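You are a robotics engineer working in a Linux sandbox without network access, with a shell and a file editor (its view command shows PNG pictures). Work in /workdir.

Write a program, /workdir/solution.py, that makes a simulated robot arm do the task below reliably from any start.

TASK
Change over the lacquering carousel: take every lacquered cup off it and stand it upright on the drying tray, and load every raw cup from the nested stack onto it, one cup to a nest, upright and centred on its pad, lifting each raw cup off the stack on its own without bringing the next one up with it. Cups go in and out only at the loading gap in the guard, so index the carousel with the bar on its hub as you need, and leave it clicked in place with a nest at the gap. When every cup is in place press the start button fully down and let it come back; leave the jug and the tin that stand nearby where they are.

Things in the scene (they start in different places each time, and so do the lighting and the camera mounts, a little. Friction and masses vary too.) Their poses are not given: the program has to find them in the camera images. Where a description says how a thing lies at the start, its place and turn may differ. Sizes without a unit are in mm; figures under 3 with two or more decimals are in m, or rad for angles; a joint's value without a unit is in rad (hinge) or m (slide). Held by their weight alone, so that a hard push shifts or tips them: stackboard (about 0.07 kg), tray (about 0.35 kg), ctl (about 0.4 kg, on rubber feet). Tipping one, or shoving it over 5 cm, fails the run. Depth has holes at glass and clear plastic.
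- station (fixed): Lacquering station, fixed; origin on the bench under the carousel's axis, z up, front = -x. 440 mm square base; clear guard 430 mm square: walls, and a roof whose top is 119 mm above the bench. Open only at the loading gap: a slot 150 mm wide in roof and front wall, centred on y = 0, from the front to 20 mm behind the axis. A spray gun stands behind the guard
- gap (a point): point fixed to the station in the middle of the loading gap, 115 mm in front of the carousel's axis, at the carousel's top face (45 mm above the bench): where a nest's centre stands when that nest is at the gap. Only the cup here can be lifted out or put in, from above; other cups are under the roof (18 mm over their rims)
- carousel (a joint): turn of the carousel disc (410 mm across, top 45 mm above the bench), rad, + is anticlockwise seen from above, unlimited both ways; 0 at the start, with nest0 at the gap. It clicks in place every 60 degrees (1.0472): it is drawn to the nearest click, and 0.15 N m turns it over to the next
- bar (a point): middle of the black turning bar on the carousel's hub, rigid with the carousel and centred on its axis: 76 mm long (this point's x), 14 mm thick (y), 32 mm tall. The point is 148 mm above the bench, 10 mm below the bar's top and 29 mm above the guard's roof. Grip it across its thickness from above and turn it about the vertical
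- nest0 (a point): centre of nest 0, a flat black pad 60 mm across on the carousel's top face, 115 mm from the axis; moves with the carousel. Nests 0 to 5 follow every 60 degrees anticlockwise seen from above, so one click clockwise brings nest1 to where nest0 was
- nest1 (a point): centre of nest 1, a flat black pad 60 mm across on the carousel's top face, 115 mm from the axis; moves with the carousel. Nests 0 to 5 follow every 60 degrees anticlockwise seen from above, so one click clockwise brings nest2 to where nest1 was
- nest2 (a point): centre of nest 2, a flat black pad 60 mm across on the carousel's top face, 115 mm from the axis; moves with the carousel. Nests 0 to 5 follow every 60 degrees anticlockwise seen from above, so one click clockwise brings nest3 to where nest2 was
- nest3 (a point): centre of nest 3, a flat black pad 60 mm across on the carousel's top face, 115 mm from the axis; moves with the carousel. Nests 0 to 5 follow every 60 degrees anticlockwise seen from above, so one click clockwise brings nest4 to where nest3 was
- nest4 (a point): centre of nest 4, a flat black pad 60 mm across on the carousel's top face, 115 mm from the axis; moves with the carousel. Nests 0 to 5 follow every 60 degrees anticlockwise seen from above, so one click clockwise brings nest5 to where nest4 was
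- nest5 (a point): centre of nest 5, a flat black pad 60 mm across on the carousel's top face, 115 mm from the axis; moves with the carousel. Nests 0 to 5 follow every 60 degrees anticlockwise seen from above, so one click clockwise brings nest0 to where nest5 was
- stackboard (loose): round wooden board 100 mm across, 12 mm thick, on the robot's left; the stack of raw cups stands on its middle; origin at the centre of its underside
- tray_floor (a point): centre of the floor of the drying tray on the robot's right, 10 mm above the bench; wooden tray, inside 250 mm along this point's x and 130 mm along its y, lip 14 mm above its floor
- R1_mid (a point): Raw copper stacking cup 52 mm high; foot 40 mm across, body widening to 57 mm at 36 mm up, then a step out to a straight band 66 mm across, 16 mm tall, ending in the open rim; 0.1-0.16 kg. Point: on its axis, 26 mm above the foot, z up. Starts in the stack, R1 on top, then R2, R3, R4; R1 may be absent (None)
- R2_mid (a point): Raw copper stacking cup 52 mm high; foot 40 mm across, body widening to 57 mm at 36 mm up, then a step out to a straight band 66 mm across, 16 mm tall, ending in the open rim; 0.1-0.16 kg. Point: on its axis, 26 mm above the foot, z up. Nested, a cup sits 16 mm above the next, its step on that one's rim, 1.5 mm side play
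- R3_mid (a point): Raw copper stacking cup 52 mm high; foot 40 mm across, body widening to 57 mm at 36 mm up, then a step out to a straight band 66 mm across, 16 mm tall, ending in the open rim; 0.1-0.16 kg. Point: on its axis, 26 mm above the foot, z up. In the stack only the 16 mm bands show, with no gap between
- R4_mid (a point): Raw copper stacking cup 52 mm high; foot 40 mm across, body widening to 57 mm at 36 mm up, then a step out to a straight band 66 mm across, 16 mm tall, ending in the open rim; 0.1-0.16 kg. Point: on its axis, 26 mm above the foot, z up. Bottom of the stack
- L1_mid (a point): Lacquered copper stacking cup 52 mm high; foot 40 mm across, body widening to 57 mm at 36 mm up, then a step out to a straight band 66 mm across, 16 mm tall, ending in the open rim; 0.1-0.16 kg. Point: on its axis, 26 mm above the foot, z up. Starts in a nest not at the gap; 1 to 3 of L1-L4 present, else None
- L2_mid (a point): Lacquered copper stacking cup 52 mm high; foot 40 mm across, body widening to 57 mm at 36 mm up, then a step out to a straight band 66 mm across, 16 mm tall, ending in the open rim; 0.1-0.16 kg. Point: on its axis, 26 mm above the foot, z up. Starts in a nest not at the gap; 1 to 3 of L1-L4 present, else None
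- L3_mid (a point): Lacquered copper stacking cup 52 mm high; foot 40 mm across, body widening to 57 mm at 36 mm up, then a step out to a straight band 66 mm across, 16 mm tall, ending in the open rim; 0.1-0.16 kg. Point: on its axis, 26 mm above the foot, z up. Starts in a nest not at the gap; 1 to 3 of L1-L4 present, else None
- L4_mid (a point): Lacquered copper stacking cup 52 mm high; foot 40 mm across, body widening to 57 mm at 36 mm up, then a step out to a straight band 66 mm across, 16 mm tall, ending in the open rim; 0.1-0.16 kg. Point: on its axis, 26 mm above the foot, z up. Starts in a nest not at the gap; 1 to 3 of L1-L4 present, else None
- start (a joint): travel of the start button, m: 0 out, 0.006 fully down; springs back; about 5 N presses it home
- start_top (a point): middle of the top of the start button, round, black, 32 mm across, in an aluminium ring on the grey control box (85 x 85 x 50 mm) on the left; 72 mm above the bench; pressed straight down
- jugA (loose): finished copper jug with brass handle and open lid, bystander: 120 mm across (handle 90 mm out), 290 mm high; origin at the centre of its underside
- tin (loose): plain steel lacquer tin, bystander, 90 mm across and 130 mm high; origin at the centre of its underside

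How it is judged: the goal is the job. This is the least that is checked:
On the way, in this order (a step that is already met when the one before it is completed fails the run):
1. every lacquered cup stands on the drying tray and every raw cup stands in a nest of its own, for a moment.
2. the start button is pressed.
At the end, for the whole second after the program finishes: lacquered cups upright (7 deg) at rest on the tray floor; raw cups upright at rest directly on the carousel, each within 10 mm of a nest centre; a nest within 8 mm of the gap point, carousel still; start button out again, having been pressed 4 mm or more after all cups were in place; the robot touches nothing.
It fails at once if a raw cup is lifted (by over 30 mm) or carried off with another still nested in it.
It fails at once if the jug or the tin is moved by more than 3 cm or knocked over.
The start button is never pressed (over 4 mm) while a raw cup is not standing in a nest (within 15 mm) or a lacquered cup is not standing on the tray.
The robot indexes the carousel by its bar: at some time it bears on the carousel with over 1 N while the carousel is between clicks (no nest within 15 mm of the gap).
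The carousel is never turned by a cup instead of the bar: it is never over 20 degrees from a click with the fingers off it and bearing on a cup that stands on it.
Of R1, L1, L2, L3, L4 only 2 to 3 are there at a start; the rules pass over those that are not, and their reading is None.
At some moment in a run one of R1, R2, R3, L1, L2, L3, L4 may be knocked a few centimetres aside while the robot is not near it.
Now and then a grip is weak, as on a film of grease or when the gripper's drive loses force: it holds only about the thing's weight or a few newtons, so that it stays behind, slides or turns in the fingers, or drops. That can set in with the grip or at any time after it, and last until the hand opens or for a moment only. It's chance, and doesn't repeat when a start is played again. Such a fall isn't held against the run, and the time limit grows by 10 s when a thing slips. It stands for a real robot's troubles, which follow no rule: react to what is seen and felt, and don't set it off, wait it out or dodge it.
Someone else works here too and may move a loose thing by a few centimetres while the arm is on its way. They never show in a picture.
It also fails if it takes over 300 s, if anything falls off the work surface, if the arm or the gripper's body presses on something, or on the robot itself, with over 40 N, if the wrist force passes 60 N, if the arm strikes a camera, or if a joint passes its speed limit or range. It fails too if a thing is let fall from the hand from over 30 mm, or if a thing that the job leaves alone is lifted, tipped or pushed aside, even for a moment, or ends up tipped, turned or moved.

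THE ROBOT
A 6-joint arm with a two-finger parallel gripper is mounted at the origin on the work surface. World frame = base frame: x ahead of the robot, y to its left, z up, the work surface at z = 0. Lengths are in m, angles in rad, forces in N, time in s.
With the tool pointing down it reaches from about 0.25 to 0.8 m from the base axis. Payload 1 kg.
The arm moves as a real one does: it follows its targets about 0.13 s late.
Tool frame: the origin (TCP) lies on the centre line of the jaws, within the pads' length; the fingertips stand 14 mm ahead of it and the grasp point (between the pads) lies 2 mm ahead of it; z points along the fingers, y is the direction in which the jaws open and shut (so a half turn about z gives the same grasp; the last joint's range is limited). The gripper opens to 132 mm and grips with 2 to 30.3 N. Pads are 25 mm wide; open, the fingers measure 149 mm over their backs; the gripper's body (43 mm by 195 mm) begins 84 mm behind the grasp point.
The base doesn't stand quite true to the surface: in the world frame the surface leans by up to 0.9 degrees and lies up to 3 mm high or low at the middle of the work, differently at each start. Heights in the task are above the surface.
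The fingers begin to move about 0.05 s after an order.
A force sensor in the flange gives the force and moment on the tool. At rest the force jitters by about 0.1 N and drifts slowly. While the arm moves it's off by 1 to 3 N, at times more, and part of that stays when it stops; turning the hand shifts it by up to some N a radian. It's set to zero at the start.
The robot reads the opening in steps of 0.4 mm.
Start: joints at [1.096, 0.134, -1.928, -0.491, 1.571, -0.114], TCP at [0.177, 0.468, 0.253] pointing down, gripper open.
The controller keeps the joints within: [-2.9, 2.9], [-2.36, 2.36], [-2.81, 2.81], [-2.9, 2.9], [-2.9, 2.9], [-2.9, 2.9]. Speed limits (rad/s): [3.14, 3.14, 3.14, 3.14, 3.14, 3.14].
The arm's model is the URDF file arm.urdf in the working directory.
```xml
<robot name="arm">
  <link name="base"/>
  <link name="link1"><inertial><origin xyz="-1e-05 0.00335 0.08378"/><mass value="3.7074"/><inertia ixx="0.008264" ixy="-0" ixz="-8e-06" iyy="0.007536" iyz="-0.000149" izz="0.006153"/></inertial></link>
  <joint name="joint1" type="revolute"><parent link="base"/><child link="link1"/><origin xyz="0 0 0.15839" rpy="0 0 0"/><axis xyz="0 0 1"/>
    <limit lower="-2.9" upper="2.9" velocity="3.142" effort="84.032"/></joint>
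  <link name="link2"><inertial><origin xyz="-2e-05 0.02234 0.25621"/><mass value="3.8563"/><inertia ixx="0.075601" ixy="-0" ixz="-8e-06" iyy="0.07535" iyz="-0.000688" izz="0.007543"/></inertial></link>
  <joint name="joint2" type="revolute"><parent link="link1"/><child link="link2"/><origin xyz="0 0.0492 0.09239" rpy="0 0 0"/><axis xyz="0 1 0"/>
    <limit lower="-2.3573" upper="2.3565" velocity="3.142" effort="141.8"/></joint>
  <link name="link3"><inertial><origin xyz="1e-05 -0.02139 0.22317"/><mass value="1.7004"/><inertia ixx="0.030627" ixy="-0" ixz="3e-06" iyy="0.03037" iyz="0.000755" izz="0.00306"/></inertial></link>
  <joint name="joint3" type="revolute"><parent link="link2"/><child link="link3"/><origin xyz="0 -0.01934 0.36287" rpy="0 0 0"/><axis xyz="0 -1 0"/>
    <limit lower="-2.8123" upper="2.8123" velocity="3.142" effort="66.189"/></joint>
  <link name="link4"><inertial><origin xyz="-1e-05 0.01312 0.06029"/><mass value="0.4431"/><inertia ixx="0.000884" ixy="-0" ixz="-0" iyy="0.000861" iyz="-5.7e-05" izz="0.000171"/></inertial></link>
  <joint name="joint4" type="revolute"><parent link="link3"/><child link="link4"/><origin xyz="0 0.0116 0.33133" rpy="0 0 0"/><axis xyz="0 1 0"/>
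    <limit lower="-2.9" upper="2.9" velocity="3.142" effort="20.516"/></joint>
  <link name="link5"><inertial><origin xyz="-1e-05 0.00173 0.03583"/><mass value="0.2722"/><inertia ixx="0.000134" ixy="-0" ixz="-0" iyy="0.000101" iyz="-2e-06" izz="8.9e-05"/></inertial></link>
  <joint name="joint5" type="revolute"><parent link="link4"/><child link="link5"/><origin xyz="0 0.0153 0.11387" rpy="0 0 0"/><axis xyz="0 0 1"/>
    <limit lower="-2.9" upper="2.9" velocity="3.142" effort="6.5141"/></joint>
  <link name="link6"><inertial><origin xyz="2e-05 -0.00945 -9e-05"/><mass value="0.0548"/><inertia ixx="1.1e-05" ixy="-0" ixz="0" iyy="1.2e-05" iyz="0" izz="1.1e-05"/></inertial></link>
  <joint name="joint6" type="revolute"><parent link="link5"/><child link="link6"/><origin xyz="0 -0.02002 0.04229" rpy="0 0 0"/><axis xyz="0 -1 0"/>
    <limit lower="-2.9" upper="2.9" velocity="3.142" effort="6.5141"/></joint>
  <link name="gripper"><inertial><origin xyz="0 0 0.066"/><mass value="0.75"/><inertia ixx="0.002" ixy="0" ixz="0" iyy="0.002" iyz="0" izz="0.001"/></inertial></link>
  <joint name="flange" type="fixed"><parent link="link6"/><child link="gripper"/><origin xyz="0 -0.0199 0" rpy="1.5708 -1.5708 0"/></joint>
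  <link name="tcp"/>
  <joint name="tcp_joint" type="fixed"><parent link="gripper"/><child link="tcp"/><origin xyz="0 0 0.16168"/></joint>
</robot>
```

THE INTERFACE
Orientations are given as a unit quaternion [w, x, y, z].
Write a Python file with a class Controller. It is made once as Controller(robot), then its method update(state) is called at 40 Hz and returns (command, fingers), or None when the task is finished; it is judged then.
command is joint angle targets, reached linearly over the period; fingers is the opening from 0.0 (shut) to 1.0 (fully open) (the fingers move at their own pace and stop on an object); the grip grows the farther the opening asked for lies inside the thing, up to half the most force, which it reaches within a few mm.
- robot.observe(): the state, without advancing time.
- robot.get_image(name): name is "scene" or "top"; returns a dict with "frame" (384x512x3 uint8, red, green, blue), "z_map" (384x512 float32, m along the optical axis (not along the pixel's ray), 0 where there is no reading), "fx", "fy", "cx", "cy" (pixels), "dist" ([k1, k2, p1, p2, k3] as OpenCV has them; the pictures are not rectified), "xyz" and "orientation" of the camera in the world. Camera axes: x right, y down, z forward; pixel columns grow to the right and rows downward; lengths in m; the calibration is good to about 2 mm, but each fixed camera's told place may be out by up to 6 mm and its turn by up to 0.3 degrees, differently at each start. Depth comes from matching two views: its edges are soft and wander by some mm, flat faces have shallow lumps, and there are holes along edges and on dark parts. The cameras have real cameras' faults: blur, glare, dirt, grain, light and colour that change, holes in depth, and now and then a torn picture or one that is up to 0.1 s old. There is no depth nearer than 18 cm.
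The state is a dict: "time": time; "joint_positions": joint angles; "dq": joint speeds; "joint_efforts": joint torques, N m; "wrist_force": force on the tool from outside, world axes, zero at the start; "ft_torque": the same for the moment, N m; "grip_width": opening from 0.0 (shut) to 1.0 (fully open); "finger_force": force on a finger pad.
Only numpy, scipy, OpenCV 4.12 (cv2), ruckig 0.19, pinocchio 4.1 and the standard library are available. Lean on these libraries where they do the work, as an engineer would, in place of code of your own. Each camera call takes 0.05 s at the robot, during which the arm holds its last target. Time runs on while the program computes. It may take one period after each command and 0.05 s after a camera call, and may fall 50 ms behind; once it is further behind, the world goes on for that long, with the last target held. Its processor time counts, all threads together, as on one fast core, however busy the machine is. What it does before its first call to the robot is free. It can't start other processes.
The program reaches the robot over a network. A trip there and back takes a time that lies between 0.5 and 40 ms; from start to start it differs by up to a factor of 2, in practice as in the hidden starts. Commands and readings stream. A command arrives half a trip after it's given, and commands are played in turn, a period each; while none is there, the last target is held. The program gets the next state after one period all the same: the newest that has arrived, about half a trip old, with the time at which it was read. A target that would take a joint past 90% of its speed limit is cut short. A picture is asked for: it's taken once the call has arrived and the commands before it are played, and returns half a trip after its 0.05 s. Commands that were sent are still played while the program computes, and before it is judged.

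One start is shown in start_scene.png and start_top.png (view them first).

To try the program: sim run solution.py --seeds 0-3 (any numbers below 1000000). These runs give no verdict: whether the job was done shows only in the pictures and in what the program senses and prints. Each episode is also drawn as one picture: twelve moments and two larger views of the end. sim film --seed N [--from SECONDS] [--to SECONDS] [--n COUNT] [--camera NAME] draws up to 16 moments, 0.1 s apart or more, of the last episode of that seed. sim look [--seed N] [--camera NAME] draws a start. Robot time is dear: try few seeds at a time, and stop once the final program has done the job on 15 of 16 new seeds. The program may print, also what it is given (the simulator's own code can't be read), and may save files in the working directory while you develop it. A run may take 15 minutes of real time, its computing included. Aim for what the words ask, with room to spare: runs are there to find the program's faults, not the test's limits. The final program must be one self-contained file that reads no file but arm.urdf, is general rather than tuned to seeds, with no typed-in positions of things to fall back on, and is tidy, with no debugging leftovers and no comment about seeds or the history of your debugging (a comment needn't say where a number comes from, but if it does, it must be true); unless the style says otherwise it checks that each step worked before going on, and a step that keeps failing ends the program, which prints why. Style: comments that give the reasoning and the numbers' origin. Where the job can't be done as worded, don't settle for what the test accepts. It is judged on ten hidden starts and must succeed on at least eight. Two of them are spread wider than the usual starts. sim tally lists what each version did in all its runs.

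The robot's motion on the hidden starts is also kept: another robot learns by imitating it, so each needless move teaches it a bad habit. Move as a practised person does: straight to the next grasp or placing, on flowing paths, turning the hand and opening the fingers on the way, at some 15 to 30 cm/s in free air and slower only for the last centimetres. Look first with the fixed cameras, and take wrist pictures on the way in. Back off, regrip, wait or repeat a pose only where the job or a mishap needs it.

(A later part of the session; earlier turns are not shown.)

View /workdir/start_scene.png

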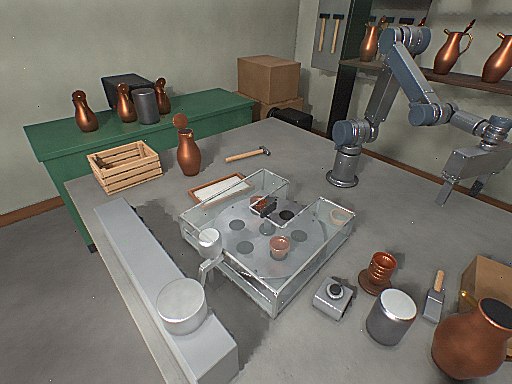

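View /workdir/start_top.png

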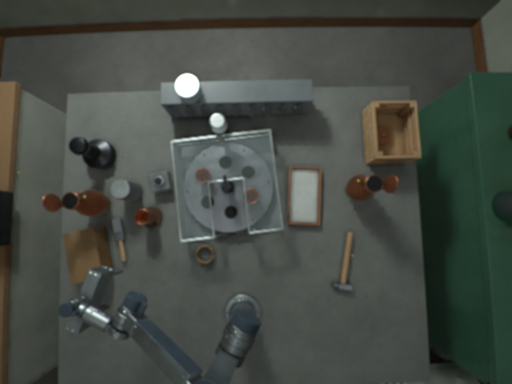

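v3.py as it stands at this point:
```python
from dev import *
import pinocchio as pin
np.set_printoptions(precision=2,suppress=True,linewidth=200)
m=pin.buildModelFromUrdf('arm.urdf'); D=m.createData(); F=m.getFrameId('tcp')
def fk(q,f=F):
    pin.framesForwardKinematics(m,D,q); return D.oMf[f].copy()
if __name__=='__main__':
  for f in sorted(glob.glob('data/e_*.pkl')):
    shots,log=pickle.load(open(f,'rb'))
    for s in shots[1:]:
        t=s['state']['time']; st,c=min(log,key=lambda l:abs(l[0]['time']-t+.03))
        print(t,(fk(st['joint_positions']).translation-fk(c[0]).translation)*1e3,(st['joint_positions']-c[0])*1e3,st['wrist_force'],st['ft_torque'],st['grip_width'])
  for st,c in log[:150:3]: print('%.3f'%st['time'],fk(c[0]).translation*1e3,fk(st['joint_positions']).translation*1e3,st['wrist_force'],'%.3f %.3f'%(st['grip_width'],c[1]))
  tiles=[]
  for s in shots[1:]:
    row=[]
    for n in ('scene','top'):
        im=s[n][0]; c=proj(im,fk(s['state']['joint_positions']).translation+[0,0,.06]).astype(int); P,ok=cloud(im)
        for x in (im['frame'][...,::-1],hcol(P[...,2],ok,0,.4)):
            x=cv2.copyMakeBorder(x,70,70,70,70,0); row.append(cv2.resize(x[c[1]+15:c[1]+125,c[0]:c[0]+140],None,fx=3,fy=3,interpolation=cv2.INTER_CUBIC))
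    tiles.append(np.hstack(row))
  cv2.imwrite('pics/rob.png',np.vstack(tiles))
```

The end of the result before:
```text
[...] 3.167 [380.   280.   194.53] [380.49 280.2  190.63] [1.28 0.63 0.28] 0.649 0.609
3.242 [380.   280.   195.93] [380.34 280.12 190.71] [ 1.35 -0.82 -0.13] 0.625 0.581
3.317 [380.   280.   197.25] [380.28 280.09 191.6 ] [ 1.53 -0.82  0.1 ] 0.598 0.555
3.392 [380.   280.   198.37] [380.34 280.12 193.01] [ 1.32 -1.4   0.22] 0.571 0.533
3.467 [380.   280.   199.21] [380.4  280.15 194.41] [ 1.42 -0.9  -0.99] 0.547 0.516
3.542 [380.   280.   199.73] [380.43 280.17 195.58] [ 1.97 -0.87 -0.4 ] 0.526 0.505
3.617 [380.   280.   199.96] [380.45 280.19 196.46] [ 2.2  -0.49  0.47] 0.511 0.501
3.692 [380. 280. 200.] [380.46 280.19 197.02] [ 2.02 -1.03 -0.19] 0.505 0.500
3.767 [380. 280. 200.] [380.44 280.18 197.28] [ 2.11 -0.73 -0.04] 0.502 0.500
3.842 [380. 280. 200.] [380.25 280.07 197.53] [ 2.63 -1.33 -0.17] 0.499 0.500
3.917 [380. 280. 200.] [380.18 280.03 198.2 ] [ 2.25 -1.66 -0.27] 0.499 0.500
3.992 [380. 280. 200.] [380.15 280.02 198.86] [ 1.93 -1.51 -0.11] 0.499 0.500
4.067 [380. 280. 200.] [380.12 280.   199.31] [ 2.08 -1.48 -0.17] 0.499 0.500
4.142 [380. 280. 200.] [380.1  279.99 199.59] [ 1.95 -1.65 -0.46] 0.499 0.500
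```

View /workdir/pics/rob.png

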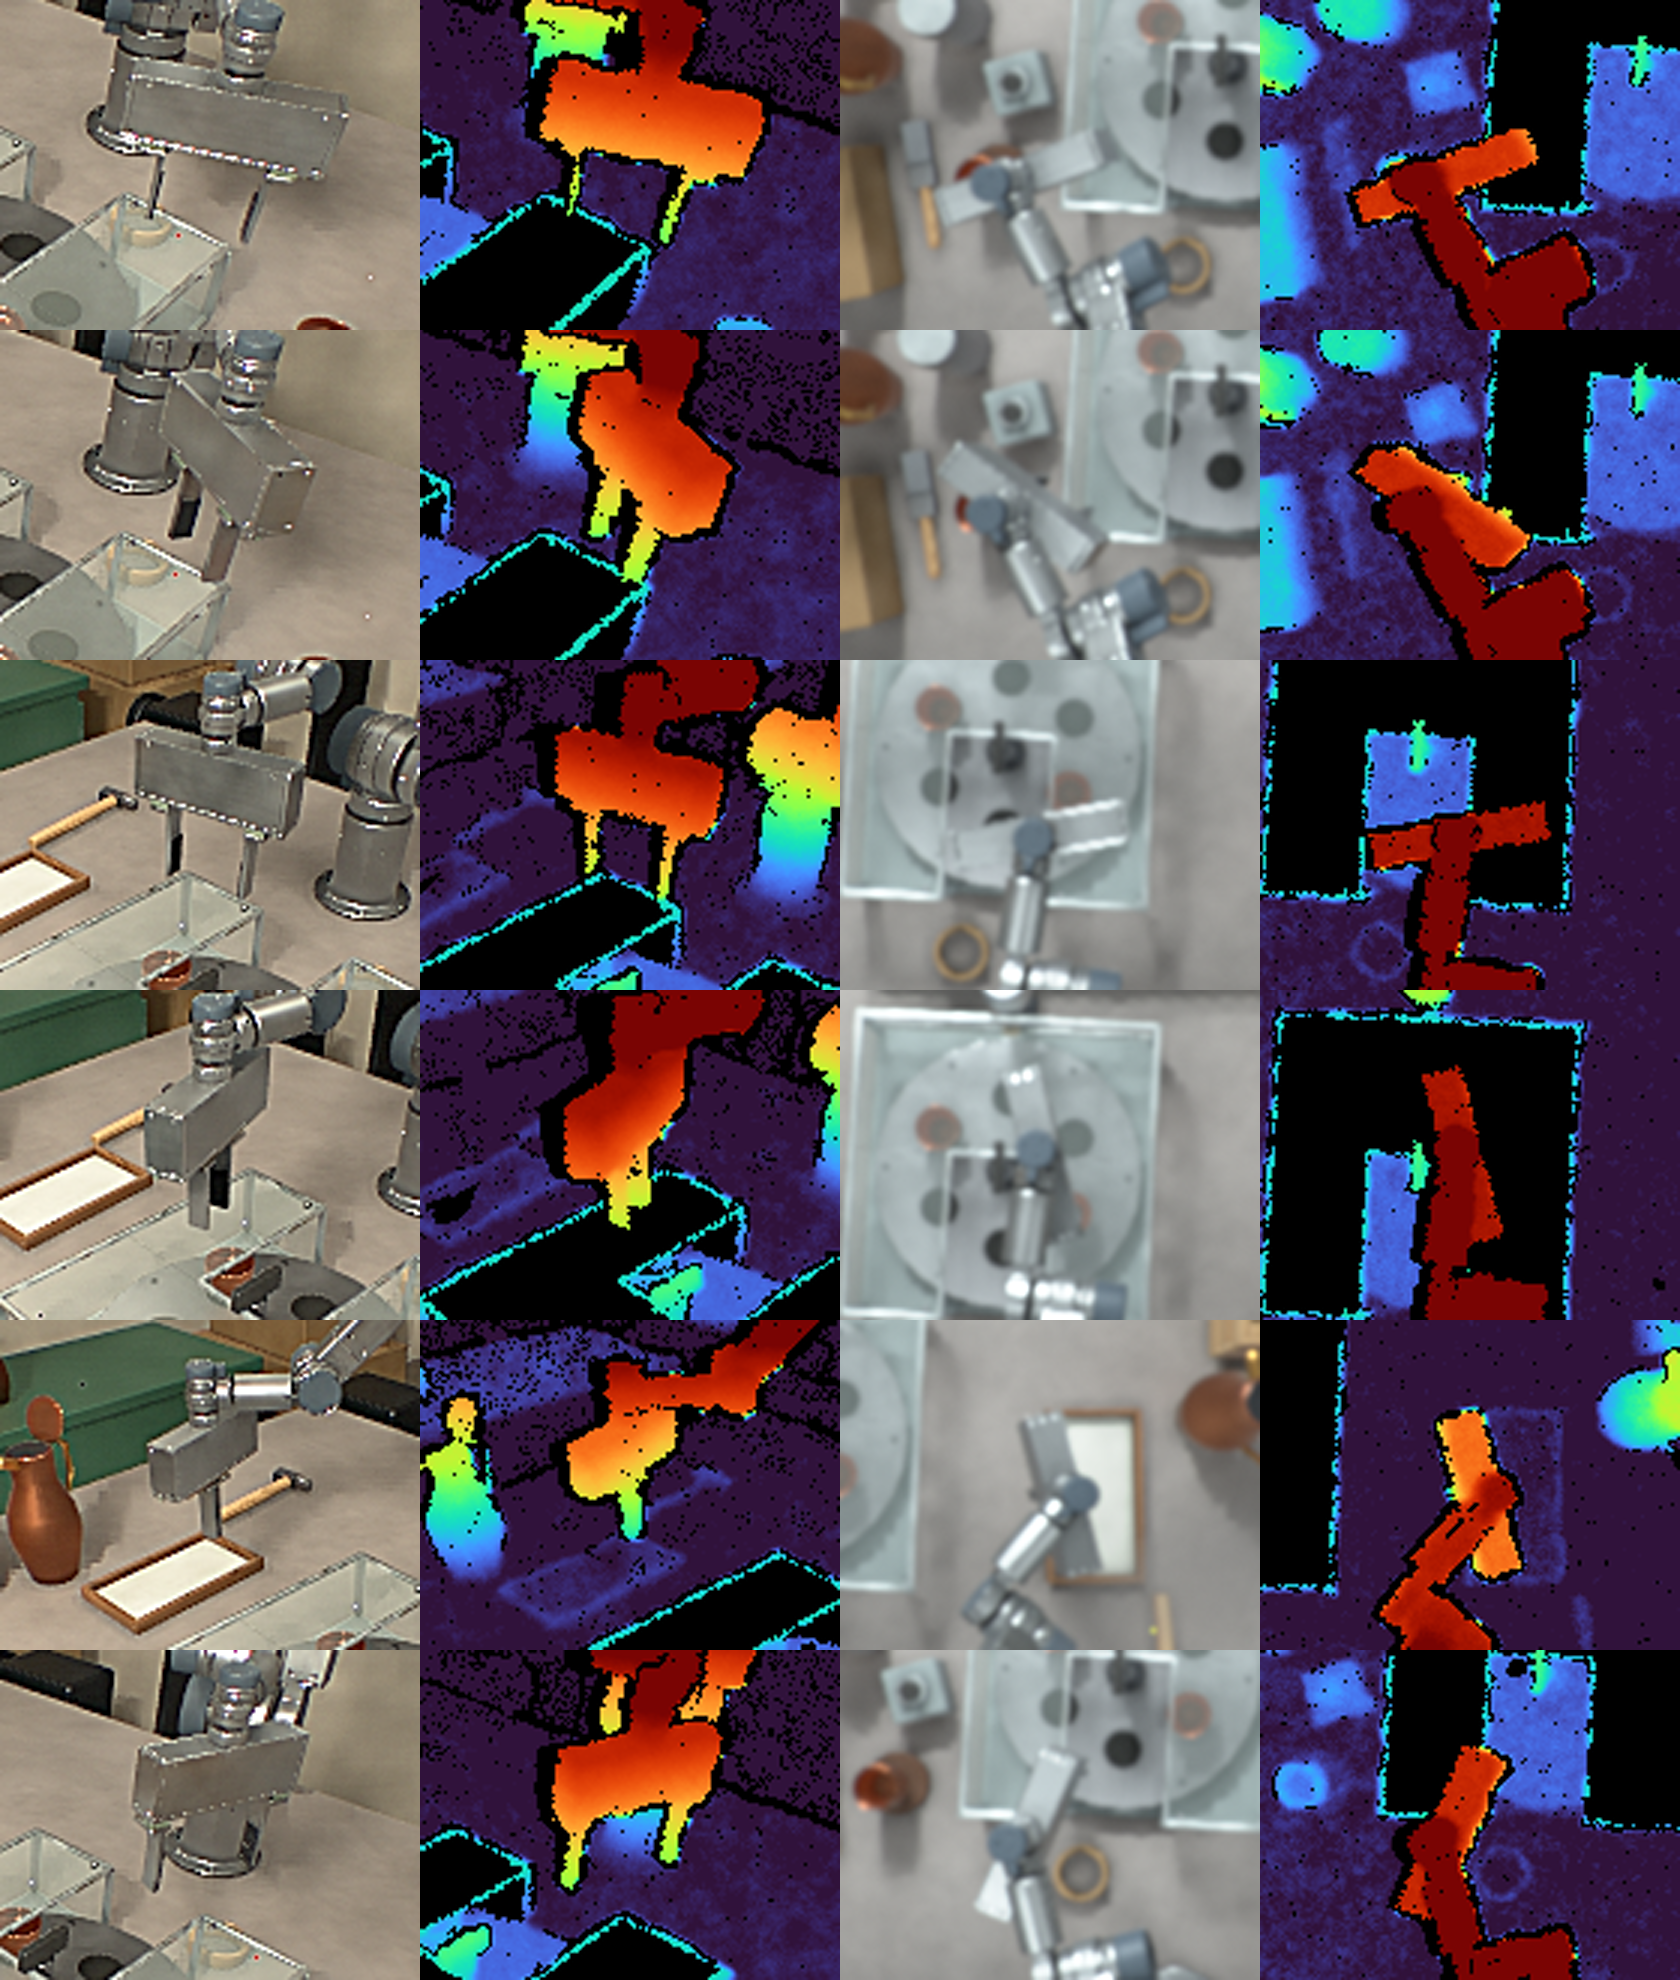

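```bash
cd /workdir; cat > v4.py <<'E'
from v3 import *
shots=[]
for f in sorted(glob.glob('data/e_*.pkl')): shots+=pickle.load(open(f,'rb'))[0]
L={'base':([-.1,-.1,.0],[.1,.1,.2]),'link1':([-.1,-.1,0],[.1,.12,.2]),'link2':([-.1,-.08,-.06],[.1,.12,.43]),'link3':([-.1,-.1,-.06],[.1,.1,.39]),'tcp':([-.05,-.12,-.19],[.05,.12,.03])}
rows=[]
for l,(lo,hi) in L.items():
    pts=[]
    for s in shots:
        T=fk(s['state']['joint_positions'],m.getFrameId(l))
        for k,n in enumerate(('top','scene')):
            P,ok=cloud(s[n][0]); Q=(P[ok]-T.translation)@T.rotation
            Q=Q[((Q>lo)&(Q<hi)).all(1)]; pts.append(np.c_[Q,np.full(len(Q),k)])
    Q=np.vstack(pts); row=[]
    mid=(lo[2]+hi[2])/2
    for a,b,sel in ((0,2,Q[:,0]>-9),(1,2,Q[:,0]>-9),(0,1,abs(Q[:,2]-{'base':.07,'link1':.09,'link2':.18,'link3':.17,'tcp':-.115}[l])<.02)):
        H=np.zeros((740 if l in('link2','link3') else 380,380,3))
        for k in (0,1):
            q=Q[sel&(Q[:,3]==k)]
            np.add.at(H,(((q[:,b]-lo[b])*1500).astype(int),((q[:,a]+.125)*1500).astype(int),k+1),1)
        H=np.clip(np.sqrt(H/np.percentile(H[H>0],98))*255,0,255).astype(np.uint8)
        for g in np.arange(-.2,.5,.05):
            y=int((g-lo[b])*1500); x=int((g+.125)*1500)
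            cv2.line(H,(0,y),(380,y),(255,80,0),1); cv2.line(H,(x,0),(x,800),(255,80,0),1); cv2.putText(H,'%d'%round(g*1e3),(0,y),0,.4,(255,255,255))
        row.append(H)
    rows.append(np.hstack(row))
cv2.imwrite('pics/a.png',np.vstack([rows[0],rows[1],rows[4]])); cv2.imwrite('pics/b.png',np.vstack(rows[2:4]))
E
python3 v4.py
```

View /workdir/pics/a.png

View /workdir/pics/b.png

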